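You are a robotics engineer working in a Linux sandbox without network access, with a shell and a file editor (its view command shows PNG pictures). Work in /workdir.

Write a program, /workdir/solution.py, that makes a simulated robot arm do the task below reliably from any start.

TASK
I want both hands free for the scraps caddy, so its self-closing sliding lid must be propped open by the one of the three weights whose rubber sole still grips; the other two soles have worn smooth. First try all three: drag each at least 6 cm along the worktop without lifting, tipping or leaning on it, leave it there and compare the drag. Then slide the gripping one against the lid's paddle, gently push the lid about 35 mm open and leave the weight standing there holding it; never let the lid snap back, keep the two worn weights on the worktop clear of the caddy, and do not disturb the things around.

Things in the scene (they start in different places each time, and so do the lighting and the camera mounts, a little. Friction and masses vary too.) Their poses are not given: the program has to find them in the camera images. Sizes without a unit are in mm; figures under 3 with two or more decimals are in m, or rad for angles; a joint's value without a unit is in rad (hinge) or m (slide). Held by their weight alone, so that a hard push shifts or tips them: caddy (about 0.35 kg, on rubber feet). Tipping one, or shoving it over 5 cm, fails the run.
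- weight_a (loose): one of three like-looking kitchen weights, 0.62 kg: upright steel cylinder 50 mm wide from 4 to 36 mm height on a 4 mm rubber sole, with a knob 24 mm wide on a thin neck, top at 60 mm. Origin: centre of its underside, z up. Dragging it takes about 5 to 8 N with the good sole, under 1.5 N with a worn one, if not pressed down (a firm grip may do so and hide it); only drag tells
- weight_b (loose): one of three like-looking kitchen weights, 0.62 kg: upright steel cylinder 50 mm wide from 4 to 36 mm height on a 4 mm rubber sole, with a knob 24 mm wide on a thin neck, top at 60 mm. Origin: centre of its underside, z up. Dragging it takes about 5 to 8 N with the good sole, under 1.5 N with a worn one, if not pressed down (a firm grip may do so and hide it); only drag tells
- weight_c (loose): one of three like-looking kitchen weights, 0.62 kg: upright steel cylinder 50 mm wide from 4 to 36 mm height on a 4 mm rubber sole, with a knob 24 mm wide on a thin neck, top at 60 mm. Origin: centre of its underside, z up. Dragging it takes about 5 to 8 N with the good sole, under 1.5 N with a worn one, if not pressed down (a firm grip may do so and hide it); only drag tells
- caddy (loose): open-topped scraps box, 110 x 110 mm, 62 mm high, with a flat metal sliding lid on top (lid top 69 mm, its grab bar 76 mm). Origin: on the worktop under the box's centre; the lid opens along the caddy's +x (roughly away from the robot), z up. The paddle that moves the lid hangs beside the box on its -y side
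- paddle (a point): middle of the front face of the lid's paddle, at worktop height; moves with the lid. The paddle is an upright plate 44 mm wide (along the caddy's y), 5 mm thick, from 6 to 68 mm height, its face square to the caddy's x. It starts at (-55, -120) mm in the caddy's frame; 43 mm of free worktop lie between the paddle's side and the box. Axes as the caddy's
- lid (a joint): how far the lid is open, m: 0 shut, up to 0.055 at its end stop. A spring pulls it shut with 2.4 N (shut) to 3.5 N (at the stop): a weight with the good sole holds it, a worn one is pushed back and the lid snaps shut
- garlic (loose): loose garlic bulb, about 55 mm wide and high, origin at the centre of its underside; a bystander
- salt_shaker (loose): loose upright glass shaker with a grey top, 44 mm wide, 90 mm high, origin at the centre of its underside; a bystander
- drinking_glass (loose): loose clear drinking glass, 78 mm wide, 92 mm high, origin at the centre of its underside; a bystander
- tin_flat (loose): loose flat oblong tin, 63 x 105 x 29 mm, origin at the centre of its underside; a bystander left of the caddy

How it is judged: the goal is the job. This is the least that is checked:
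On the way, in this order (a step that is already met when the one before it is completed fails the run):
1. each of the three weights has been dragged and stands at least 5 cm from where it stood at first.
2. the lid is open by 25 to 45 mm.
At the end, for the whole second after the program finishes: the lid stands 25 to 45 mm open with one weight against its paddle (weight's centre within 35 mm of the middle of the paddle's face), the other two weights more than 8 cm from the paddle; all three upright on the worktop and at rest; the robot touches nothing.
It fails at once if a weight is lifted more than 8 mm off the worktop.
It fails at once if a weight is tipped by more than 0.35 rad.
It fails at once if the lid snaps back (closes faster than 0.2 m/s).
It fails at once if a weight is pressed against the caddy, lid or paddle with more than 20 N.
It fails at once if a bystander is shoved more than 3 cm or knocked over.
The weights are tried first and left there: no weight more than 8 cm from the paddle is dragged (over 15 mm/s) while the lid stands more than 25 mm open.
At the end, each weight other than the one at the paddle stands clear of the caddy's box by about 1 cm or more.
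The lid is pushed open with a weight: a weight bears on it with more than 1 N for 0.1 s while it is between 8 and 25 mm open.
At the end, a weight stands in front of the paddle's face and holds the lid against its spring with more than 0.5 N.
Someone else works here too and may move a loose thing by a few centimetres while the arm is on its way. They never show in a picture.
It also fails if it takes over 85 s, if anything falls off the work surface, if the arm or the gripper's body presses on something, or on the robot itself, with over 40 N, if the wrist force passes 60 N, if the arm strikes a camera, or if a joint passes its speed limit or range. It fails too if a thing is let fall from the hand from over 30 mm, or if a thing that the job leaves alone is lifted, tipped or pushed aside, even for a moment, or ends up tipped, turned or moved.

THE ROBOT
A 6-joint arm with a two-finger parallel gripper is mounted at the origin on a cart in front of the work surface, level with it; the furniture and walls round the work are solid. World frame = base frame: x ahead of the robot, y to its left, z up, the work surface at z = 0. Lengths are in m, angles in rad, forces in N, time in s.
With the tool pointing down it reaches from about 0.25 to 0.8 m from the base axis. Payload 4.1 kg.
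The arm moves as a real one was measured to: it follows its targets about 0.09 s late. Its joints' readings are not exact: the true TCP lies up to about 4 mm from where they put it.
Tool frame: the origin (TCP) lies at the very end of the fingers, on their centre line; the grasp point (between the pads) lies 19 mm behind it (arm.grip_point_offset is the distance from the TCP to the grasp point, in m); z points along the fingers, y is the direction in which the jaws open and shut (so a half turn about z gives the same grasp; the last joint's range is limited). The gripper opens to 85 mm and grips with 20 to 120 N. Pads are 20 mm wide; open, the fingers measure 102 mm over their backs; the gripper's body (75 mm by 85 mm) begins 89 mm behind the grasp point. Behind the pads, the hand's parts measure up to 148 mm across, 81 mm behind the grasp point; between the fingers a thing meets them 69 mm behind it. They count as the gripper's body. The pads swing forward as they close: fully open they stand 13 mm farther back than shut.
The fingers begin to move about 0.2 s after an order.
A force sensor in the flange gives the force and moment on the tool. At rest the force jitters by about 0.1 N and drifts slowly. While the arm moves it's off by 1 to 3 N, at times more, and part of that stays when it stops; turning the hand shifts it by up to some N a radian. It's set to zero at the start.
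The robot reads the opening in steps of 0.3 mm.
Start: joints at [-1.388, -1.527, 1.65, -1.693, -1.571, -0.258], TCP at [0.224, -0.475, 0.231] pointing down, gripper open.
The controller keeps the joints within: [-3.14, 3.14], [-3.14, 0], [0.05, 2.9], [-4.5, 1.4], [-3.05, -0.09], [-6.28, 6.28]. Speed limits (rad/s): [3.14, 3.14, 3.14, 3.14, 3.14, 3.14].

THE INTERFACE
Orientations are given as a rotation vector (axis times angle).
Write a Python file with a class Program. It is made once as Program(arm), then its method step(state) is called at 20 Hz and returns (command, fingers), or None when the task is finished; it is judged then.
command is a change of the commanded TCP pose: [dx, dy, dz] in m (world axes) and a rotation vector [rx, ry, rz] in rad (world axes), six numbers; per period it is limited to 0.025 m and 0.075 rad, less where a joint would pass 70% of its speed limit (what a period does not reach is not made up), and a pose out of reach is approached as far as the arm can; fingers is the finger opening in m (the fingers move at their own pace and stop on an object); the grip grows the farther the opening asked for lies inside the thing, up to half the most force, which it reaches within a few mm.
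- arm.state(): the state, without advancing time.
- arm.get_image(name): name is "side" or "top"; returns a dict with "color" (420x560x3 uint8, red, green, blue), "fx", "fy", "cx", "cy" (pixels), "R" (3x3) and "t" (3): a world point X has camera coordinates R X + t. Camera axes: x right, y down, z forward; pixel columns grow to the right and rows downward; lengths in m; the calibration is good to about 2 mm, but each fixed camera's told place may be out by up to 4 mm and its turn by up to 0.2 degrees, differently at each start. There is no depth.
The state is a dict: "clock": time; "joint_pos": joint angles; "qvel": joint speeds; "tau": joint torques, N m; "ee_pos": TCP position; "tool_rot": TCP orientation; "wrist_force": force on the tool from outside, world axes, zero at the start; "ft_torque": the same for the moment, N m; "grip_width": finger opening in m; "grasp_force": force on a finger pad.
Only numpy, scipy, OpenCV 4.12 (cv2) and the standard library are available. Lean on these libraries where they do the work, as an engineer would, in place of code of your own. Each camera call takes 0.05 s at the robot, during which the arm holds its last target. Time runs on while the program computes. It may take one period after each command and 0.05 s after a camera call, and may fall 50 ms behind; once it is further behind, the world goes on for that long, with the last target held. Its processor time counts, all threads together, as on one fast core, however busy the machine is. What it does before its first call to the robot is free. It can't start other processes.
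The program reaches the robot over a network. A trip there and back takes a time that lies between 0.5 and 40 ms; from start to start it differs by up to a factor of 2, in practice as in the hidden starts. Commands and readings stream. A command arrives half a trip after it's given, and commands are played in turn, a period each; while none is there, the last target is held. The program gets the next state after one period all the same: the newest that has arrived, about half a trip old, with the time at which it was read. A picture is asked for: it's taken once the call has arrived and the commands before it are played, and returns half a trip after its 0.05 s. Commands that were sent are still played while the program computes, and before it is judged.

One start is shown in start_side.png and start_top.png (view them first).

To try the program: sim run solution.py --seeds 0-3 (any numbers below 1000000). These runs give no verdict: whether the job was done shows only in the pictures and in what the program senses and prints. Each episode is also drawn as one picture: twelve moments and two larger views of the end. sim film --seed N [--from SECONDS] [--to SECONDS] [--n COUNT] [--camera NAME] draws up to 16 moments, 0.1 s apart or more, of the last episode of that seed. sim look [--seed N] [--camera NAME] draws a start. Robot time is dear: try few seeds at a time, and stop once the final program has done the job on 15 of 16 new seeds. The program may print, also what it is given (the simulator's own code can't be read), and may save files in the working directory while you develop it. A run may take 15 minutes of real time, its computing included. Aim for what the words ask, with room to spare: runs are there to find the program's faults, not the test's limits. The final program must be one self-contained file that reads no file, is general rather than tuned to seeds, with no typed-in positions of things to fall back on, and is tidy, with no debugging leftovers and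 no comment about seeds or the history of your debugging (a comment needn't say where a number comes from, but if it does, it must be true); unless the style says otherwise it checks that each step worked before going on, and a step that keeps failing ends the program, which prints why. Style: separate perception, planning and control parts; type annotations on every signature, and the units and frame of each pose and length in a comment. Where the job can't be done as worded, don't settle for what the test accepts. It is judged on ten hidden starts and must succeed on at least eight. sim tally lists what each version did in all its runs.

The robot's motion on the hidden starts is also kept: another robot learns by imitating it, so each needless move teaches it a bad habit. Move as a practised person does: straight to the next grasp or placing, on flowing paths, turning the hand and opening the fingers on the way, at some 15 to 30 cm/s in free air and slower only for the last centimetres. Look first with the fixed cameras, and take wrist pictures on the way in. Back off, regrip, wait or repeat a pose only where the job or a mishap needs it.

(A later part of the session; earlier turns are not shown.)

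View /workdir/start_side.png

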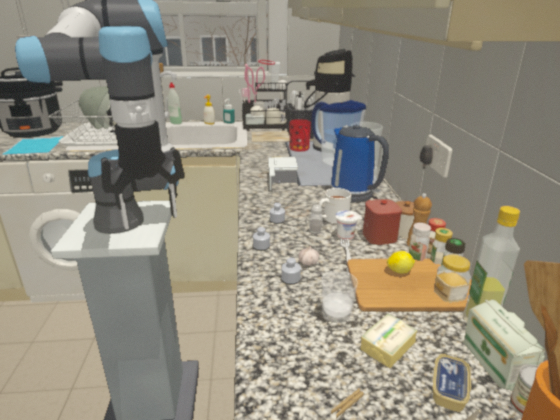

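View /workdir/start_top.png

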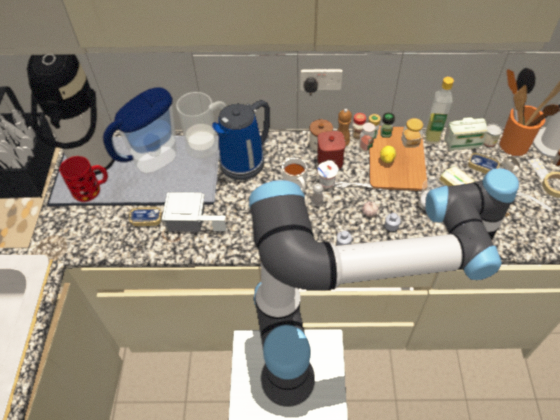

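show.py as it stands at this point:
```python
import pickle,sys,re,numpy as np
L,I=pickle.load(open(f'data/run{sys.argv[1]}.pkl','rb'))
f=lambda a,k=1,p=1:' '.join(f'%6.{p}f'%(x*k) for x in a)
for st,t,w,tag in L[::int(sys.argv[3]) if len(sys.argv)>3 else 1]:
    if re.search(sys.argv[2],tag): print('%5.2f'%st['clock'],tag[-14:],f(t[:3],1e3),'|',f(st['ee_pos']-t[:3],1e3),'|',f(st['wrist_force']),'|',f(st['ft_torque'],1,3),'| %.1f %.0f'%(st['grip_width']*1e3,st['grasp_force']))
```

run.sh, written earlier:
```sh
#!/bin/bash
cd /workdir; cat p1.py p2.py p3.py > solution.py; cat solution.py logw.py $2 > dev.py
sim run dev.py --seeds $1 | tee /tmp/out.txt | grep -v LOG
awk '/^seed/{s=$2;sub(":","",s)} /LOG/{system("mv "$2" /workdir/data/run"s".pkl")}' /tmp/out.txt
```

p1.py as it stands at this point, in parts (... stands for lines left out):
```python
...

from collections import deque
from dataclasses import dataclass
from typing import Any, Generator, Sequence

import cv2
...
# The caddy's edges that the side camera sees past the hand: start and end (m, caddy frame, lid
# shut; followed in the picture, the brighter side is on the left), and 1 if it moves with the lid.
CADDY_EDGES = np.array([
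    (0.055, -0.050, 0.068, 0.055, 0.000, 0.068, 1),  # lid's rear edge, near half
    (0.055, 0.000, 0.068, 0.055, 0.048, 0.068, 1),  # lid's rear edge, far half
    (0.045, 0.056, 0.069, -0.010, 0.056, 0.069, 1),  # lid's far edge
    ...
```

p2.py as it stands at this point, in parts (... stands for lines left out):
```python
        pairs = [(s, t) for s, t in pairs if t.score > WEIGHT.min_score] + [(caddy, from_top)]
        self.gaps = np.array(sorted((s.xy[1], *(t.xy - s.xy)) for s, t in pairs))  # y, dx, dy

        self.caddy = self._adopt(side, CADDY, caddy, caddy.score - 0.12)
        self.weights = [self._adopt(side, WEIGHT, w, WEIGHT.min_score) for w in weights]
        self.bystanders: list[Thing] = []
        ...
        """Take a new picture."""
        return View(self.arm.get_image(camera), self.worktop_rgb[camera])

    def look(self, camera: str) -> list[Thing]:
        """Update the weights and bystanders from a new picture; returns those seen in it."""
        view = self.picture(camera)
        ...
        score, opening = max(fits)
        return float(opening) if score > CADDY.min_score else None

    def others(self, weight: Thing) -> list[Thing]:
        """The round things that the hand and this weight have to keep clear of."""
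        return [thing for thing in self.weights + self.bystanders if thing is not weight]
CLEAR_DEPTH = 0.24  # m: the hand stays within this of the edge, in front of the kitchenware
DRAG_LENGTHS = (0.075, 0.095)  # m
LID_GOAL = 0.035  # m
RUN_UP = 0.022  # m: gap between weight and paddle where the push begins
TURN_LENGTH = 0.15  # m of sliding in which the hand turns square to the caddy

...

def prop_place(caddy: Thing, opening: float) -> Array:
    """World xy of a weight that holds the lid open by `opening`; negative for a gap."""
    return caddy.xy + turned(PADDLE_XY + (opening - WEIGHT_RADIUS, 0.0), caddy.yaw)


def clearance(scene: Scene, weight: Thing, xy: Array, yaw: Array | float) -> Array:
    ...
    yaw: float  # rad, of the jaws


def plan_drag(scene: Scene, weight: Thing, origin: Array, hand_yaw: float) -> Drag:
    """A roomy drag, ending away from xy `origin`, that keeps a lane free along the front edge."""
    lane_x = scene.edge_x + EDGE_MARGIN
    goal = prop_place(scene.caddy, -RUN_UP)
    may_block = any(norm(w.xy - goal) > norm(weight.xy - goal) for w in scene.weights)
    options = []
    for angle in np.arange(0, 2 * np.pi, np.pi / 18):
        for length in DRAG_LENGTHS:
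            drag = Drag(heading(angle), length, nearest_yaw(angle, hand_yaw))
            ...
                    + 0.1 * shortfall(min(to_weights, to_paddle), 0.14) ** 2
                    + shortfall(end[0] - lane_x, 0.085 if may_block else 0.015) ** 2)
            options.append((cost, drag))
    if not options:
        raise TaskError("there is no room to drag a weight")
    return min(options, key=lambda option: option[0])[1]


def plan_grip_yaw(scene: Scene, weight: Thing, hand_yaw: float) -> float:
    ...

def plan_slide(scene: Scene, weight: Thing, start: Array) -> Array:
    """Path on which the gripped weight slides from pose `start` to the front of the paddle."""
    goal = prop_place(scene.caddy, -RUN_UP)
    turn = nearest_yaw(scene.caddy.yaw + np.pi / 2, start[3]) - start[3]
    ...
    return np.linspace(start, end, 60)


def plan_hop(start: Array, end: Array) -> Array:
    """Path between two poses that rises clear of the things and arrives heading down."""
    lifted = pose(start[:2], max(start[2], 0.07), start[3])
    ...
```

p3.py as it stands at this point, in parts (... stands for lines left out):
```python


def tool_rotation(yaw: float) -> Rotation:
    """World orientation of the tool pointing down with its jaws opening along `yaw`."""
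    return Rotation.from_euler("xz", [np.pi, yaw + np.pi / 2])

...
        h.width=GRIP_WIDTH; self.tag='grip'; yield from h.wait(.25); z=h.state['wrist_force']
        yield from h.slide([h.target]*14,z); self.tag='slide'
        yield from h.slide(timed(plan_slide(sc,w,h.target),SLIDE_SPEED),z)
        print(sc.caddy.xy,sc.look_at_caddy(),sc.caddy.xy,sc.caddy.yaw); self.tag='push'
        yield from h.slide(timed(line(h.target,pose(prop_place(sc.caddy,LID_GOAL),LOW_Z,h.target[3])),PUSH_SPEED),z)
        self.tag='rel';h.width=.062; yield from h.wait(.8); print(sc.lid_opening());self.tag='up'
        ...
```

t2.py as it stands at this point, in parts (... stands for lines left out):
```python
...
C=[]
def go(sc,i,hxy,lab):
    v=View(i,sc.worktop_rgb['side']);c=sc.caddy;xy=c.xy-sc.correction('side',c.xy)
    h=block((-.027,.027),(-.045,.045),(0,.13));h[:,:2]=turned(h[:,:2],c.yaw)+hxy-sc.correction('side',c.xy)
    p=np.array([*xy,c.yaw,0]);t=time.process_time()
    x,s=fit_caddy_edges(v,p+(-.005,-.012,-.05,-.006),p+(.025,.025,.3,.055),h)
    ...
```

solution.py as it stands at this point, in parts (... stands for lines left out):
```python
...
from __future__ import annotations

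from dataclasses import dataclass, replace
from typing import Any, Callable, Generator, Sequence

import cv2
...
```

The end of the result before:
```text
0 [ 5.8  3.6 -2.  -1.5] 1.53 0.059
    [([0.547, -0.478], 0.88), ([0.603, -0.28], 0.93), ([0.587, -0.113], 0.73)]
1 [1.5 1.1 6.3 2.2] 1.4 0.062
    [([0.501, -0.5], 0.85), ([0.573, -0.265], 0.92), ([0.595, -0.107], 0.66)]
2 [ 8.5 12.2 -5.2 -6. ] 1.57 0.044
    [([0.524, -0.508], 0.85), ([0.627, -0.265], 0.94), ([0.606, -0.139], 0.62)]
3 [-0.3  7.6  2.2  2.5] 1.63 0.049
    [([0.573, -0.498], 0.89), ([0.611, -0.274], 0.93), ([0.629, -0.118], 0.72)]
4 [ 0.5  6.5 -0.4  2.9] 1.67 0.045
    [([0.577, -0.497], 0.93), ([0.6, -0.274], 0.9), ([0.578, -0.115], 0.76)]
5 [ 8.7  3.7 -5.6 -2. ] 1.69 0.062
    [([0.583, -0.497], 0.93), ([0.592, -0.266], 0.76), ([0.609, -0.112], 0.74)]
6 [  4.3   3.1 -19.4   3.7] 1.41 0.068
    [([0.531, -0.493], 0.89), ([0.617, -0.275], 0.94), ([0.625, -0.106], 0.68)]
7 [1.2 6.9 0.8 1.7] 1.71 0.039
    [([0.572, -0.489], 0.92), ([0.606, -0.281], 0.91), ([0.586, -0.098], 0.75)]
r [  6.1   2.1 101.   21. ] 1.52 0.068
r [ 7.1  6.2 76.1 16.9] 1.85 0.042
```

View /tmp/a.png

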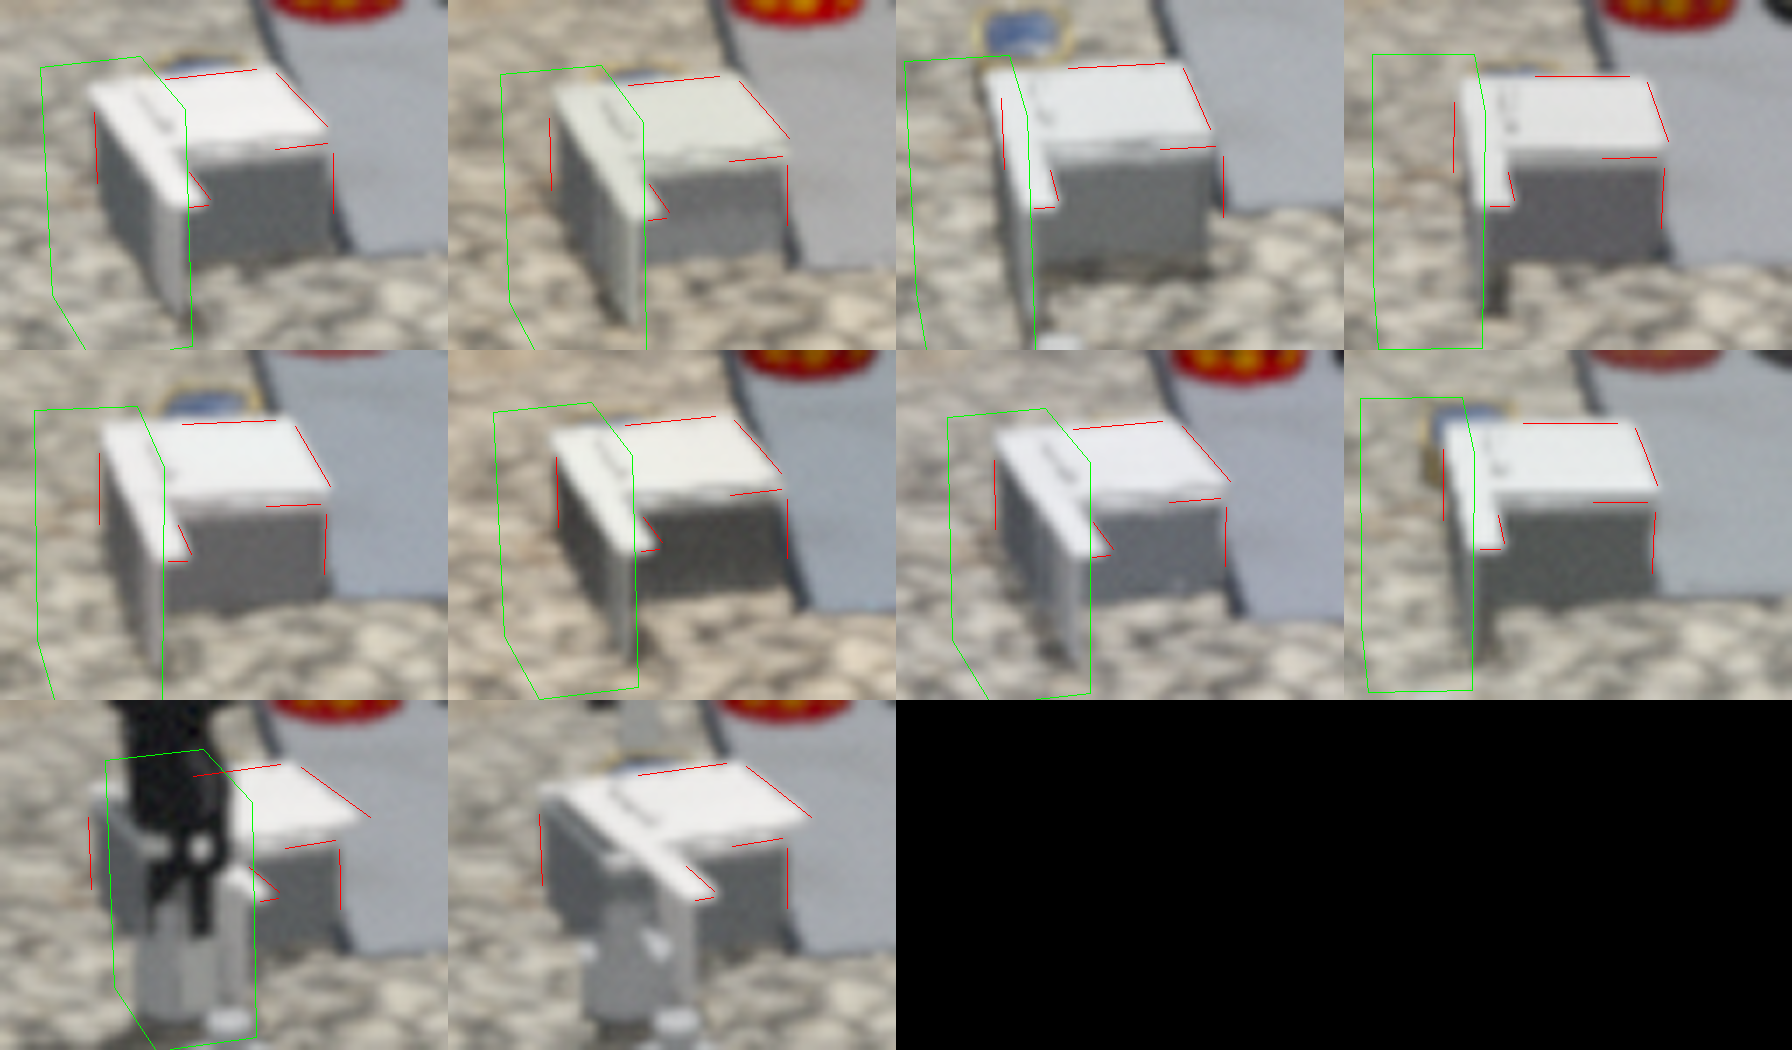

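```bash
cd /workdir; python3 - <<'E'
s=open('p1.py').read()
a=s.index("    (0.055, -0.050, 0.068");b=s.index("\n\n",a)
s=s[:a]+'''    (0.057, -0.050, 0.068, 0.057, 0.000, 0.068, 1),  # lid's rear edge, near half
    (0.057, 0.000, 0.068, 0.057, 0.048, 0.068, 1),  # lid's rear edge, far half
    (0.045, 0.060, 0.069, 0.000, 0.060, 0.069, 1),  # lid's far edge
    (-0.035, -0.136, 0.068, -0.035, -0.100, 0.068, 1),  # arm's rear edge
    (-0.050, -0.142, 0.068, -0.040, -0.142, 0.068, 1),  # arm's tip
    (0.055, -0.055, 0.056, 0.055, -0.055, 0.046, 0),  # box's near rear corner, top
    (0.055, -0.055, 0.046, 0.055, -0.055, 0.034, 0),  # box's near rear corner, middle
    (-0.055, 0.055, 0.010, -0.055, 0.055, 0.054, 0),  # box's far front corner
    (0.020, -0.058, 0.063, 0.050, -0.058, 0.063, 0)])  # top of the box's near wall'''+s[b:]
open('p1.py','w').write(s)

s=open('p2.py').read()
a=s.index("    def look(self");b=s.index("    def others(")
s=s[:a]+'''    def look(self) -> list[Thing]:
        """Update the weights and bystanders from a new side picture; returns those seen in it."""
        view = self.picture("side")
        visible = []
        for thing in self.weights + self.bystanders:
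            correction = self.correction("side", thing.xy)
            for span, doubt in ((0.008, 0.0), (self.NUDGE_SPAN, 0.04)):
                seen = view.track(thing.shape, thing.xy - correction, 0.0, span)
                if seen.score >= thing.min_score + doubt:
                    thing.xy = seen.xy + correction
                    view.erase(thing.shape, seen)
                    visible.append(thing)
                    break
        return visible

    def look_at_caddy(self, camera: str) -> None:
        """Update the shut caddy's pose if a new picture shows that it has been moved."""
        caddy, view = self.caddy, self.picture(camera)
        correction = self.correction(camera, caddy.xy)
        seen = view.track(CADDY, caddy.xy - correction, caddy.yaw, self.NUDGE_SPAN)
        if norm(seen.xy + correction - caddy.xy) > 0.008:
            seen = view.track_turned(CADDY, seen.xy, caddy.yaw, 0.01)
            if seen.score >= caddy.min_score:
                caddy.xy, caddy.yaw = seen.xy + correction, seen.yaw

    def look_at_lid(self, hand: Array) -> float:
        """How far the lid stands open (m), with the TCP at `hand` (x, y, z, yaw; world frame).

        A push on the paddle can shift and turn the light caddy, so its pose is fitted too.
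        """
        caddy = self.caddy
        correction = self.correction("side", caddy.xy)
        fingers = block((-0.024, 0.012), (-0.04, 0.04), (hand[2], hand[2] + 0.13))
        fingers[:, :2] = turned(fingers[:, :2], caddy.yaw) + hand[:2] - correction
        before = np.array([*(caddy.xy - correction), caddy.yaw, 0.0])
        fit, contrast = fit_caddy_edges(self.picture("side"), before - (0.007, 0.012, 0.06, 0.005),
                                        before + (0.025, 0.022, 0.3, 0.057), fingers)
        if contrast < 0.8:
            raise TaskError("the lid cannot be made out in the picture")
        caddy.xy, caddy.yaw = fit[:2] + correction, float(fit[2])
        return float(fit[3])

'''+s[b:]
s=s.replace("caddy, caddy.score - 0.12)","caddy, CADDY.min_score)")
s=s.replace("RUN_UP = 0.022  # m: gap between weight and paddle where the push begins","RUN_UP = 0.030  # m: gap between weight and paddle where the push begins\nOFF_CENTRE = 0.005  # m: the weight meets the paddle this far outward, to give the finger room")
s=s.replace("(opening - WEIGHT_RADIUS, 0.0), caddy.yaw)\n",'''(opening - WEIGHT_RADIUS, -OFF_CENTRE), caddy.yaw)


def push_start(scene: Scene) -> Array:
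    """World xy in front of the paddle where the weight's push begins."""
    room = prop_place(scene.caddy, 0.0)[0] - scene.edge_x - EDGE_MARGIN
    return prop_place(scene.caddy, -float(np.clip(room, 0.012, RUN_UP)))
''')
s=s.replace("goal = prop_place(scene.caddy, -RUN_UP)","goal = push_start(scene)")
s=s.replace('''def plan_hop(''','''def plan_push(caddy: Thing, start: Array, advance: float) -> Array:
    """Path that pushes `advance` (m) along the lid's travel, keeping square to the paddle."""
    aside = turned(prop_place(caddy, 0.0) - start[:2], -caddy.yaw)[1]
    aside = np.clip(aside, -0.4 * abs(advance), 0.2 * abs(advance))
    return line(start, pose(start[:2] + turned((advance, aside), caddy.yaw), start[2],
                            nearest_yaw(caddy.yaw + np.pi / 2, start[3])))


def plan_hop(''')
open('p2.py','w').write(s)
E
sed -i 's/block((-.027,.027),(-.045,.045)/block((-.024,.012),(-.04,.04)/' t2.py; python3 t2.py | grep -v '^ '
cat > p3.py <<'E'

# ======================================================================================
# Control
# ======================================================================================

Command = tuple[list[float], float]  # change of the TCP pose (m, rad; world axes), opening (m)
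Steps = Generator[Command, None, Any]

OPEN_WIDTH = 0.080  # m
LOOSE_WIDTH = 0.059  # m: round the weight without squeezing it
GRIP_WIDTH = 0.047  # m
SLACK = 0.0065  # m: how far a weight trails the TCP when one of the loose jaws pushes it
WEIGHT_LOAD = 0.62 * 9.81  # N
AIR_SPEED = 0.28  # m/s
DESCENT_SPEED = 0.13  # m/s
DRAG_SPEED = 0.06  # m/s
SLIDE_SPEED = 0.14  # m/s
PUSH_SPEED = 0.03  # m/s
LID_TOLERANCE = 0.004  # m
ATTEMPTS = 3


def tool_rotation(yaw: float) -> Rotation:
    """World orientation of the tool pointing down with its jaws opening along `yaw`."""
    return Rotation.from_euler("xz", [np.pi, yaw + np.pi / 2])


class Hand:
    """Turns poses into commands, one per period, and reacts to the wrist force."""

    def __init__(self, state: dict[str, Any]) -> None:
        self.state = state
        self.forces: deque[Array] = deque(maxlen=40)  # N, world axes, newest last
        self.rotation = Rotation.from_rotvec(state["tool_rot"])  # commanded, world frame
        jaws = self.rotation.apply([0.0, 1.0, 0.0])
        self.target = np.append(state["ee_pos"], np.arctan2(jaws[1], jaws[0]))  # commanded pose
        self.width = OPEN_WIDTH  # m, commanded
        self.tare = np.zeros(3)  # N, world axes: the reading when the hand last touched nothing

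    def sense(self, state: dict[str, Any]) -> None:
        """Take in the newest state."""
        self.state = state
        self.forces.append(np.asarray(state["wrist_force"]))

    def force(self, periods: int) -> Array:
        """Mean wrist reading (N, world axes) over the last periods."""
        return np.mean(list(self.forces)[-periods:], axis=0)

    def command(self, target: Array) -> Command:
        """The command that makes `target` the commanded pose."""
        rotation = tool_rotation(target[3])
        change = [*(target[:3] - self.target[:3]), *(rotation * self.rotation.inv()).as_rotvec()]
        self.target, self.rotation = target.copy(), rotation
        return change, self.width

    def move(self, poses: Array) -> Steps:
        """Follow poses through free air."""
        for target in poses:
            yield self.command(target)

    def wait(self, seconds: float) -> Steps:
        """Hold the pose while the arm catches up or the fingers move."""
        for _ in range(round(seconds / PERIOD)):
            yield self.command(self.target)

    def descend(self, end: Array, entry: float) -> Steps:
        """Go down to a pose; if a finger lands on something, come back up and return False."""
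        start, free = self.target, self.force(8)[2]
        for target in timed(line(start, end), DESCENT_SPEED, entry):
            yield self.command(target)
            if self.force(1)[2] - free > 7.0:
                self.width = OPEN_WIDTH
                yield self.command(self.target + (0.0, 0.0, 0.022, 0.0))
                yield from self.move(timed(line(self.target, start), DESCENT_SPEED, DESCENT_SPEED))
                return False
        return True

    def bear(self, target: Array, lift: float, give: float) -> Command:
        """Command the pose's xy and yaw, at the height where the hand pulls up by `lift` (N).

        Each period the height yields by `give` (m/N), so the hand neither leans on a weight
        nor picks it up.
        """
        rise = np.clip(give * (self.force(1)[2] - self.tare[2] + lift), -0.0002, 0.0003)
        z = np.clip(self.target[2] + rise, LOW_Z - 0.003, LOW_Z + 0.004)
        return self.command(pose(target, z, target[3]))

    def drag(self, poses: Array) -> Steps:
        """Push a weight along between the loose jaws."""
        for target in poses:
            yield self.bear(target, 0.0, 2.5e-5)
            if norm((self.force(3) - self.tare)[:2]) > 20.0:
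                raise TaskError("a weight was blocked during its trial drag")

    def slide(self, poses: Array, limit: float) -> Steps:
        """Slide the gripped weight along, against no more than `limit` (N)."""
        for target in poses:
            yield self.bear(target, 1.0, 0.8e-5)
            if not self.holds_weight():
                raise TaskError("the weight slipped out of the fingers")
            if norm((self.force(3) - self.force(20))[:2]) > limit:
                raise TaskError("the sliding weight ran into something")

    def grip(self) -> Steps:
        """Close softly on a weight; returns whether it is held."""
        for width in np.append(np.linspace(0.053, GRIP_WIDTH, 6), [GRIP_WIDTH] * 6):
            self.width = float(width)
            yield self.bear(self.target, 0.0, 0.8e-5)
        return self.holds_weight()

    def holds_weight(self) -> bool:
        """Whether the fingers press on something as wide as a weight."""
        return self.state["grasp_force"] > 5.0 and 0.043 < self.state["grip_width"] < 0.053


class Program:
    """Tries the three weights, then props the lid with the one that drags hardest."""

    def __init__(self, arm: Any) -> None:
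        self.arm = arm
        self.hand = Hand(arm.state())
        self.steps = self.run()

    def step(self, state: dict[str, Any]) -> Command | None:
        """The next command, or None when the job is done or has failed."""
        self.hand.sense(state)
        try:
            return next(self.steps, None)
        except TaskError as error:
            print(f"Stopped: {error}.")
            return None

    def run(self) -> Steps:
        """The whole job."""
        scene = Scene(self.arm)
        weight = yield from self.choose_weight(scene)
        yield from self.take(scene, weight)
        scene.look_at_caddy("top")
        route = plan_slide(scene, weight, self.hand.target)
        yield from self.hand.slide(timed(route, SLIDE_SPEED), 18.0)
        yield from self.open_lid(scene)
        yield from self.let_go(scene)

    def choose_weight(self, scene: Scene) -> Steps:
        """Drag every weight and return the one with clearly the most friction."""
        # Working toward the side camera, the hand never hides the weight it is heading for.
        weights = sorted(scene.weights, key=lambda w: -w.xy[1])
        origins = {weight: weight.xy.copy() for weight in weights}  # m, world frame
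        friction: dict[Thing, float] = {}
        for _ in range(2):
            for weight in weights:
                friction[weight] = yield from self.try_weight(scene, weight, origins[weight])
            best, second, _ = sorted(friction, key=friction.get, reverse=True)
            if friction[best] > max(0.5, 1.3 * friction[second]):
                return best
            weights = [best, second]
        raise TaskError("no weight clearly grips better than the others")

    def straddle(self, scene: Scene, weight: Thing, plan_yaw: Callable[[], float]) -> Steps:
        """Bring the open jaws down round a weight, checking its place on the way in."""
        hand = self.hand
        hand.width = OPEN_WIDTH
        entry = 0.1  # m/s
        hop = plan_hop(hand.target, pose(weight.xy, LOOK_Z, plan_yaw()))
        yield from hand.move(timed(hop, AIR_SPEED, leave=entry))
        for _ in range(ATTEMPTS + 1):
            scene.look()
            if (norm(weight.xy - hand.target[:2]) > 0.008
                    or clearance(scene, weight, weight.xy, hand.target[3]) < 0.003):
                above = pose(weight.xy, LOOK_Z, plan_yaw())
                yield from hand.move(timed(line(hand.target, above), AIR_SPEED))
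            elif (yield from hand.descend(pose(weight.xy, LOW_Z, hand.target[3]), entry)):
                return
            entry = 0.0
        raise TaskError("the fingers could not be brought down round a weight")

    def try_weight(self, scene: Scene, weight: Thing, origin: Array) -> Steps:
        """Drag a weight away from xy `origin` and leave it; returns its friction coefficient."""
        hand = self.hand
        for _ in range(ATTEMPTS):
            yield from self.straddle(
                scene, weight, lambda: plan_drag(scene, weight, origin, hand.target[3]).yaw)
            hand.width = LOOSE_WIDTH
            yield from hand.wait(0.2)
            hand.tare = hand.force(12)
            drag = plan_drag(scene, weight, origin, hand.target[3], may_turn=False)
            if drag is None:
                continue
            start, end = weight.xy, weight.xy + drag.length * drag.direction
            path = line(hand.target, pose(end + SLACK * drag.direction, LOW_Z, drag.yaw))
            yield from hand.drag(timed(path, DRAG_SPEED))
            dragging = hand.force(12)
            hand.width = OPEN_WIDTH
            yield from hand.wait(0.4)
            hand.tare = (hand.tare + hand.force(3)) / 2
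            load = dragging - hand.tare
            pull = -float(load[:2] @ drag.direction)
            weight.xy = end
            seen = weight in scene.look()
            moved = float(norm(weight.xy - start))
            print(f"Drag {pull:.1f} N over {1000 * moved:.0f} mm, bearing down {load[2]:.1f} N.")
            if moved > 0.06 and (seen or pull > 0.4):
                if norm(weight.xy - end) < 0.01:
                    weight.xy = end  # the pad places it better than a picture that the pad obscures
                return pull / max(WEIGHT_LOAD + load[2], WEIGHT_LOAD / 2)
        raise TaskError("a weight did not follow the hand in its trial drag")

    def take(self, scene: Scene, weight: Thing) -> Steps:
        """Grip a weight low on its body."""
        hand = self.hand
        for attempt in range(ATTEMPTS):
            if attempt == 0 and norm(weight.xy - hand.target[:2]) < 1.5 * SLACK:
                hand.width = LOOSE_WIDTH
                centred = pose(weight.xy, LOW_Z, hand.target[3])
                yield from hand.move(timed(line(hand.target, centred), DRAG_SPEED))
            else:
                yield from self.straddle(
                    scene, weight, lambda: plan_grip_yaw(scene, weight, hand.target[3]))
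                hand.tare = hand.force(12)
            if (yield from hand.grip()):
                return
        raise TaskError("the gripping weight could not be grasped")

    def open_lid(self, scene: Scene) -> Steps:
        """Push the paddle with the held weight until the lid is seen to be open far enough."""
        hand, caddy = self.hand, scene.caddy
        scene.look_at_caddy("side")
        lined_up = pose(push_start(scene), LOW_Z, nearest_yaw(caddy.yaw + np.pi / 2, hand.target[3]))
        if abs(turned(lined_up[:2] - hand.target[:2], -caddy.yaw)[1]) > 0.006:
            yield from hand.slide(timed(line(hand.target, lined_up), DRAG_SPEED), 14.0)
        advance = (prop_place(caddy, LID_GOAL) - hand.target[:2]) @ heading(caddy.yaw)
        first_place = caddy.xy
        for _ in range(2 * ATTEMPTS):
            yield from hand.slide(timed(plan_push(caddy, hand.target, advance), PUSH_SPEED), 14.0)
            yield from hand.wait(0.1)
            advance = LID_GOAL - scene.look_at_lid(hand.target)
            if abs(advance) < LID_TOLERANCE:
                return
            if norm(caddy.xy - first_place) > 0.042:
                raise TaskError("the caddy slides away instead of opening")
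        raise TaskError("the lid could not be brought to the wanted opening")

    def let_go(self, scene: Scene) -> Steps:
        """Leave the weight standing, lift the hand clear and check that the lid stays open."""
        hand = self.hand
        hand.width = LOOSE_WIDTH
        yield from hand.wait(0.35)
        clear = pose(hand.target, TRAVEL_Z, hand.target[3])
        yield from hand.move(timed(line(hand.target, clear), AIR_SPEED))
        opening = scene.look_at_lid(hand.target)
        if abs(opening - LID_GOAL) > 0.01:
            raise TaskError(f"the lid stands {1000 * opening:.0f} mm open after letting go")
        print(f"Done: the weight holds the lid {1000 * opening:.0f} mm open.")
E
python3 - <<'E'
s=open('/workdir/p1.py').read().replace("Any, Generator","Any, Callable, Generator");open('/workdir/p1.py','w').write(s)
s=open('/workdir/p2.py').read()
s=s.replace('''def plan_drag(scene: Scene, weight: Thing, origin: Array, hand_yaw: float) -> Drag:
''','''def plan_drag(scene: Scene, weight: Thing, origin: Array, hand_yaw: float,
              may_turn: bool) -> Drag | None:
''').replace("for angle in np.arange(0, 2 * np.pi, np.pi / 18):","for angle in hand_yaw + np.linspace(0, 2 * np.pi, 36 if may_turn else 2, endpoint=False):")
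s=s.replace('''    if not options:
        raise TaskError("there is no room to drag a weight")
    return min(options, key=lambda option: option[0])[1]
''','''    return min(options, key=lambda option: option[0])[1] if options else None


def plan_drag_yaw(scene: Scene, weight: Thing, origin: Array, hand_yaw: float) -> float:
    """Jaw direction for the weight's best trial drag away from xy `origin`."""
    drag = plan_drag(scene, weight, origin, hand_yaw, may_turn=True)
    if drag is None:
        raise TaskError("there is no room to drag a weight")
    return drag.yaw
''');open('/workdir/p2.py','w').write(s)
s=open('/workdir/p3.py').read().replace("lambda: plan_drag(scene, weight, origin, hand.target[3]).yaw","lambda: plan_drag_yaw(scene, weight, origin, hand.target[3])");open('/workdir/p3.py','w').write(s)
E
cat >> logw.py <<'E'
_r=lambda a:(np.array(a)*1000).round().astype(int).tolist()
def _wrap(name):
    f=getattr(Scene,name)
    def g(s,*a):
        T=s.weights+s.bystanders+[s.caddy];b=[t.xy.copy() for t in T];y=s.caddy.yaw
        r=f(s,*a)
        for t,p in zip(T,b):
            if norm(t.xy-p)>.007 and name!='look_at_lid': print('  %.1f'%s.arm.o.t,name,a,'MOVED',t.shape.name,_r(p),_r(t.xy-p))
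        if name=='look_at_lid': print('  %.1f lid'%s.arm.o.t,round(r*1000,1),'shift',_r(s.caddy.xy-b[-1]),_r(s.caddy.yaw-y),'hand in caddy',_r(turned(a[0][:2]-s.caddy.xy,-s.caddy.yaw)-PADDLE_XY+(.025,0)))
        return r
    setattr(Scene,name,g)
for _n in('look','look_at_caddy','look_at_lid'):_wrap(_n)
_ps=plan_slide
def plan_slide(sc,w,st):
    p=_ps(sc,w,st);print('  W',[_r(t.xy) for t in sc.weights],'B',[_r(t.xy) for t in sc.bystanders],'C',_r([*sc.caddy.xy,sc.caddy.yaw]),'gap',_r(clearance(sc,w,p[:,:2],p[:,3]).min()),'edge',_r(p[:,0].min()-sc.edge_x));return p
E
./run.sh 0-3; python3 show.py 0 'try_weight/(drag|wait)|grip' 2 | cut -c1-125
```

```text
0 [  1.6   1.7 -13.    0.4] 1.67 0.042
1 [  2.2  -1.8 -30.6   0.7] 1.46 0.046
2 [  7.    5.2 -10.8  -5.9] 1.62 0.047
3 [-1.   5.6  0.6  1.2] 1.65 0.041
4 [ 0.   2.1 -7.8  1.8] 1.7 0.046
5 [  9.2  -2.  -34.9  -4.4] 1.78 0.041
6 [  2.    1.6 -34.7   2.3] 1.61 0.039
7 [ 1.   3.3 -3.6  0.3] 1.71 0.039
r [ 6.7  1.9 69.6 18.4] 1.74 0.042
r [ 6.7  2.4 72.3 17.1] 1.83 0.044
seed 0: ran (26.29 s, 0.36 s of it while the program computed)
  peaks (forces smoothed over 0.04 s; joint_speed as a share of its limit): {'wrist_N': 18.27, 'joint_speed': 0.36}
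  printed:
    Drag 2.4 N over 74 mm, bearing down -0.4 N.
    Drag 5.0 N over 73 mm, bearing down 0.3 N.
    Drag 2.4 N over 74 mm, bearing down 0.5 N.
      W [[512, -108], [510, -295], [527, 58]] B [[547, -478], [603, -280], [587, -113]] C [544, 324, 182] gap 25 edge 56
      22.8 lid 17.3 shift [7, 3] 72 hand in caddy [19, -2]
      23.6 lid 34.0 shift [-1, -2] 33 hand in caddy [34, -2]
      24.9 lid 33.4 shift [0, -2] -15 hand in caddy [37, 0]
    Done: the weight holds the lid 33 mm open.
seed 1: ran (25.77 s, 0.37 s of it while the program computed)
  peaks (forces smoothed over 0.04 s; joint_speed as a share of its limit): {'wrist_N': 15.6, 'joint_speed': 0.35}
  printed:
    Drag 1.7 N over 79 mm, bearing down -0.8 N.
    Drag 4.7 N over 78 mm, bearing down 0.4 N.
    Drag 2.6 N over 79 mm, bearing down 0.6 N.
      W [[519, -112], [540, 63], [483, -266]] B [[501, -499], [573, -265], [595, -106]] C [550, 329, 173] gap 28 edge 64
      22.7 lid 29.4 shift [2, 0] -8 hand in caddy [34, -5]
      23.1 lid 35.2 shift [0, -1] 2 hand in caddy [40, -4]
      24.4 lid 30.9 shift [0, -1] 30 hand in caddy [36, -2]
    Done: the weight holds the lid 31 mm open.
seed 2: ran (21.15 s, 0.38 s of it while the program computed)
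  peaks (forces smoothed over 0.04 s; joint_speed as a share of its limit): {'wrist_N': 35.3, 'joint_speed': 0.45}; upsets: ['weight_a was moved 19 mm at 7.0 s']
  printed:
    Drag 4.7 N over 75 mm, bearing down -0.3 N.
      9.9 look () MOVED weight [494, -366] [16, -11]
    Drag 2.0 N over 76 mm, bearing down -0.5 N.
    Drag 2.6 N over 97 mm, bearing down 0.3 N.
      W [[543, -258], [527, -88], [442, -305]] B [[524, -508], [627, -265], [605, -139]] C [548, 264, 45] gap 28 edge 58
    Stopped: the sliding weight ran into something.
seed 3: ran (22.17 s, 0.37 s of it while the program computed)
  peaks (forces smoothed over 0.04 s; joint_speed as a share of its limit): {'wrist_N': 47.11, 'joint_speed': 0.23}; upsets: ['weight_a was moved 25 mm at 1.3 s']
  printed:
      2.8 look () MOVED weight [450, -195] [-12, 22]
    Drag 5.0 N over 72 mm, bearing down -0.2 N.
    Drag 2.2 N over 91 mm, bearing down -0.2 N.
    Drag 2.7 N over 73 mm, bearing down -0.1 N.
      W [[529, 30], [503, -106], [492, -309]] B [[573, -498], [611, -274], [630, -118]] C [561, 319, 1] gap 39 edge 64
    Stopped: the sliding weight ran into something.
seed 0 drawn, picture: /workdir/pics/film_13_0.png
seed 1 drawn, picture: /workdir/pics/film_13_1.png
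seed 2 drawn, picture: /workdir/pics/film_13_2.png
seed 3 drawn, picture: /workdir/pics/film_13_3.png
4 run
 3.75 ry_weight/wait  483.7   -9.0    7.0 |   -0.2    0.1    1.6 |   -5.5    0.1   -1.4 |  0.001  0.183  0.037 | 80.0 0
 3.85 ry_weight/wait  483.7   -9.0    7.0 |   -0.1    0.0    0.0 |   -5.4   -0.6    0.1 | -0.010  0.193  0.023 | 80.0 0
 3.95 ry_weight/drag  485.7   -6.0    7.0 |   -2.1   -2.9   -0.0 |   -5.6   -0.6   -0.1 | -0.051  0.207  0.023 | 76.6 0
 4.05 ry_weight/drag  489.1   -1.2    7.0 |   -4.5   -6.4   -0.0 |   -5.8   -0.4   -0.3 | -0.025  0.245  0.034 | 61.6 0
 4.15 ry_weight/drag  492.5    3.7    7.0 |   -5.0   -7.3    0.0 |   -7.3   -3.9   -0.2 | -0.758  0.651  0.020 | 59.2 1
 4.25 ry_weight/drag  495.9    8.6    7.1 |   -5.1   -7.4   -0.1 |   -6.2   -3.2    0.6 | -0.579  0.572  0.006 | 59.2 1
 4.35 ry_weight/drag  499.3   13.5    7.0 |   -5.1   -7.4   -0.0 |   -7.1   -3.1   -1.8 | -0.545  0.575 -0.003 | 59.2 1
 4.45 ry_weight/drag  502.6   18.4    7.0 |   -5.1   -7.4   -0.0 |   -6.3   -2.1   -1.1 | -0.532  0.558  0.021 | 59.2 1
 4.55 ry_weight/drag  506.0   23.2    7.0 |   -5.1   -7.4   -0.0 |   -6.4   -1.7   -0.4 | -0.561  0.568  0.025 | 59.2 1
 4.65 ry_weight/drag  509.4   28.1    7.0 |   -5.1   -7.4   -0.0 |   -6.7   -2.6   -0.7 | -0.562  0.579  0.014 | 59.2 1
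 4.75 ry_weight/drag  512.8   33.0    7.0 |   -5.1   -7.4   -0.1 |   -7.0   -3.2   -0.2 | -0.541  0.537  0.046 | 59.2 1
 4.85 ry_weight/drag  516.2   37.9    7.0 |   -5.1   -7.4   -0.0 |   -6.6   -3.0   -1.1 | -0.522  0.532  0.016 | 59.2 1
 4.95 ry_weight/drag  519.6   42.8    7.0 |   -5.1   -7.4   -0.0 |   -6.6   -2.0   -0.9 | -0.510  0.537  0.019 | 59.2 1
 5.05 ry_weight/drag  523.0   47.6    7.0 |   -5.1   -7.4   -0.0 |   -6.7   -2.6   -0.4 | -0.534  0.542  0.015 | 59.2 1
 5.15 ry_weight/drag  526.3   52.5    6.9 |   -5.1   -7.4   -0.0 |   -8.4   -2.9   -1.0 | -0.537  0.573  0.019 | 59.2 1
 5.25 ry_weight/drag  529.4   57.0    6.9 |   -4.8   -7.0   -0.0 |   -7.0   -3.8   -0.1 | -0.548  0.589  0.017 | 59.2 1
 5.35 ry_weight/wait  530.1   57.9    6.9 |   -2.2   -3.2   -0.0 |   -6.5   -1.6    0.3 | -0.466  0.505  0.025 | 59.2 1
 5.45 ry_weight/wait  530.1   57.9    6.9 |   -0.4   -0.5   -0.1 |   -6.7   -2.4    0.2 | -0.487  0.500  0.017 | 59.2 1
 5.55 ry_weight/wait  530.1   57.9    6.9 |   -0.1   -0.2   -0.1 |   -6.7   -2.9    0.4 | -0.613  0.573  0.030 | 59.2 1
 5.65 ry_weight/wait  530.1   57.9    6.9 |   -0.0   -0.0   -0.0 |   -5.9   -0.6   -0.0 | -0.029  0.197  0.025 | 69.9 0
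 8.28 ry_weight/wait  505.2 -181.4    7.0 |   -0.2    0.2    4.0 |   -9.4   -2.8   -0.7 | -0.081  0.345  0.079 | 80.0 0
 8.38 ry_weight/wait  505.2 -181.4    7.0 |   -0.2    0.1    0.3 |  -10.1   -3.3    0.0 | -0.106  0.332  0.090 | 80.0 0
 8.48 ry_weight/drag  505.3 -180.2    7.0 |   -0.2   -1.1   -0.1 |   -9.7   -3.3    0.3 | -0.116  0.301  0.068 | 80.0 0
 8.58 ry_weight/drag  505.7 -174.8    7.0 |   -0.5   -6.1   -0.0 |   -9.7   -3.6   -0.4 | -0.175  0.345  0.072 | 69.3 0
 8.68 ry_weight/drag  506.2 -168.9    6.9 |   -0.7   -8.5    0.0 |   -9.8   -4.0   -0.8 | -0.143  0.349  0.079 | 59.2 0
 8.78 ry_weight/drag  506.7 -163.0    7.0 |   -0.7   -9.2    0.1 |   -8.9   -7.9   -0.5 | -1.377  0.422  0.068 | 59.2 2
 8.88 ry_weight/drag  507.2 -157.1    6.9 |   -0.7   -9.3    0.2 |  -10.2   -7.5   -1.1 | -1.363  0.427  0.071 | 59.2 2
 8.98 ry_weight/drag  507.7 -151.1    6.9 |   -0.7   -9.3    0.2 |  -10.4   -8.6    0.5 | -1.429  0.457  0.075 | 59.2 2
 9.08 ry_weight/drag  508.2 -145.2    6.9 |   -0.7   -9.3    0.1 |  -11.2   -8.8    0.3 | -1.465  0.480  0.072 | 59.2 2
 9.18 ry_weight/drag  508.7 -139.3    6.9 |   -0.7   -9.3    0.1 |   -9.9   -8.3    0.3 | -1.411  0.426  0.074 | 59.2 2
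 9.28 ry_weight/drag  509.2 -133.4    6.9 |   -0.7   -9.3    0.2 |   -9.8   -8.2    0.2 | -1.442  0.428  0.067 | 59.2 2
 9.38 ry_weight/drag  509.7 -127.5    6.9 |   -0.7   -9.3    0.2 |   -9.9   -8.1   -0.4 | -1.463  0.437  0.073 | 59.2 2
 9.48 ry_weight/drag  510.2 -121.5    6.9 |   -0.7   -9.3    0.2 |   -9.6   -8.5   -0.0 | -1.485  0.415  0.059 | 59.2 2
 9.58 ry_weight/drag  510.7 -115.6    6.9 |   -0.7   -9.3    0.2 |  -10.2   -8.2    0.4 | -1.501  0.464  0.072 | 59.2 2
 9.68 ry_weight/drag  511.2 -109.7    6.9 |   -0.7   -9.3    0.2 |   -9.6   -9.0    0.3 | -1.540  0.456  0.061 | 59.2 2
 9.78 ry_weight/drag  511.6 -103.8    6.9 |   -0.7   -9.3    0.2 |  -10.2   -8.6    0.1 | -1.531  0.441  0.070 | 59.2 2
 9.88 ry_weight/drag  511.9 -100.2    6.9 |   -0.5   -7.0    0.2 |  -10.5   -8.8    0.2 | -1.533  0.449  0.068 | 59.2 2
 9.98 ry_weight/wait  511.9 -100.2    6.9 |   -0.1   -2.1    0.2 |  -10.6   -7.7   -0.3 | -1.398  0.425  0.065 | 59.2 2
10.08 ry_weight/wait  511.9 -100.2    6.9 |    0.0   -0.7    0.2 |  -10.3   -7.6   -0.1 | -1.476  0.457  0.061 | 59.2 2
10.18 ry_weight/wait  511.9 -100.2    6.9 |    0.0   -0.3    0.1 |   -9.8   -3.0   -0.5 | -0.084  0.333  0.082 | 62.6 0
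10.28 ry_weight/wait  511.9 -100.2    6.9 |   -0.0   -0.0    0.0 |   -9.7   -3.6   -0.4 | -0.128  0.326  0.080 | 77.6 0
13.02 ry_weight/wait  490.9 -370.7    7.0 |   -0.1    0.2    1.5 |   -7.6   -2.7   -0.9 | -0.074  0.267  0.054 | 80.0 0
13.12 ry_weight/wait  490.9 -370.7    7.0 |   -0.1    0.1   -0.1 |   -8.1   -1.6    0.2 | -0.070  0.272  0.049 | 80.0 0
13.22 ry_weight/drag  491.8 -367.2    7.0 |   -0.9   -3.5   -0.1 |   -8.1   -2.0    0.2 | -0.099  0.275  0.045 | 76.6 0
13.32 ry_weight/drag  493.3 -361.4    7.0 |   -2.0   -7.6   -0.0 |   -8.8   -3.1    0.0 | -0.140  0.303  0.075 | 61.6 0
13.42 ry_weight/drag  494.8 -355.7    7.0 |   -2.3   -8.5   -0.0 |   -9.9   -6.6   -0.9 | -1.469  0.619  0.071 | 59.2 2
13.52 ry_weight/drag  496.3 -349.9    7.0 |   -2.3   -8.7    0.1 |   -9.7   -3.1   -0.4 | -0.622  0.437  0.067 | 59.2 1
13.62 ry_weight/drag  497.8 -344.2    6.9 |   -2.3   -8.7    0.1 |   -9.3   -4.3   -1.4 | -0.673  0.455  0.039 | 59.2 1
13.72 ry_weight/drag  499.3 -338.4    6.9 |   -2.3   -8.7    0.1 |   -9.1   -3.9   -0.7 | -0.718  0.457  0.067 | 59.2 1
13.82 ry_weight/drag  500.9 -332.7    6.9 |   -2.3   -8.8    0.1 |   -9.6   -5.2   -0.1 | -0.737  0.468  0.066 | 59.2 1
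13.92 ry_weight/drag  502.4 -327.0    6.9 |   -2.3   -8.8    0.1 |  -10.0   -5.3   -0.2 | -0.742  0.485  0.072 | 59.2 1
14.02 ry_weight/drag  503.9 -321.2    7.0 |   -2.3   -8.8    0.1 |   -9.3   -4.3   -0.1 | -0.728  0.436  0.059 | 59.2 1
14.12 ry_weight/drag  505.4 -315.5    7.0 |   -2.3   -8.8    0.1 |   -8.9   -4.5    0.3 | -0.713  0.455  0.036 | 59.2 1
14.22 ry_weight/drag  506.9 -309.7    7.0 |   -2.2   -8.8    0.1 |   -9.0   -4.7    0.1 | -0.755  0.491  0.058 | 59.2 1
14.32 ry_weight/drag  508.4 -304.0    7.0 |   -2.3   -8.8    0.1 |   -9.4   -4.4    0.5 | -0.727  0.460  0.046 | 59.2 1
14.42 ry_weight/drag  509.9 -298.2    7.0 |   -2.3   -8.8    0.1 |   -8.6   -4.7    0.0 | -0.739  0.464  0.057 | 59.2 1
14.52 ry_weight/drag  511.3 -293.0    7.1 |   -2.1   -8.3    0.1 |   -9.0   -4.1    0.5 | -0.729  0.471  0.059 | 59.2 1
14.62 ry_weight/wait  511.6 -291.9    7.1 |   -1.0   -3.8    0.1 |   -9.0   -4.5   -0.4 | -0.652  0.445  0.053 | 59.2 1
14.72 ry_weight/wait  511.6 -291.9    7.1 |   -0.1   -0.7    0.1 |   -9.1   -3.7   -0.4 | -0.586  0.421  0.072 | 59.2 1
14.82 ry_weight/wait  511.6 -291.9    7.1 |   -0.0   -0.3    0.1 |   -9.0   -4.2   -0.6 | -0.676  0.447  0.084 | 59.2 1
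14.92 ry_weight/wait  511.6 -291.9    7.1 |   -0.0   -0.0    0.0 |   -8.3   -2.3   -0.5 | -0.074  0.287  0.072 | 69.9 0
17.35 take/grip  511.6 -108.0    7.0 |   -0.2    0.1    4.0 |  -11.0   -5.7   -1.1 | -0.183  0.364  0.098 | 80.0 0
17.45 take/grip  511.6 -108.0    7.0 |   -0.2    0.1    0.4 |  -11.7   -6.1   -0.7 | -0.200  0.399  0.113 | 80.0 0
17.55 take/grip  511.6 -108.0    7.0 |   -0.1    0.0   -0.0 |  -11.4   -6.2   -0.7 | -0.223  0.389  0.096 | 80.0 0
17.65 take/grip  511.6 -108.0    7.0 |   -0.0    0.0    0.0 |  -11.6   -6.4   -1.0 | -0.226  0.388  0.112 | 69.3 0
17.75 take/grip  511.6 -108.0    6.9 |    0.0   -0.0    0.0 |  -11.7   -6.4   -0.6 | -0.205  0.412  0.099 | 53.9 0
17.85 take/grip  511.6 -108.0    7.2 |    0.1    0.7    0.1 |  -18.4    4.0   15.6 |  2.610  2.480  0.116 | 47.7 36
```

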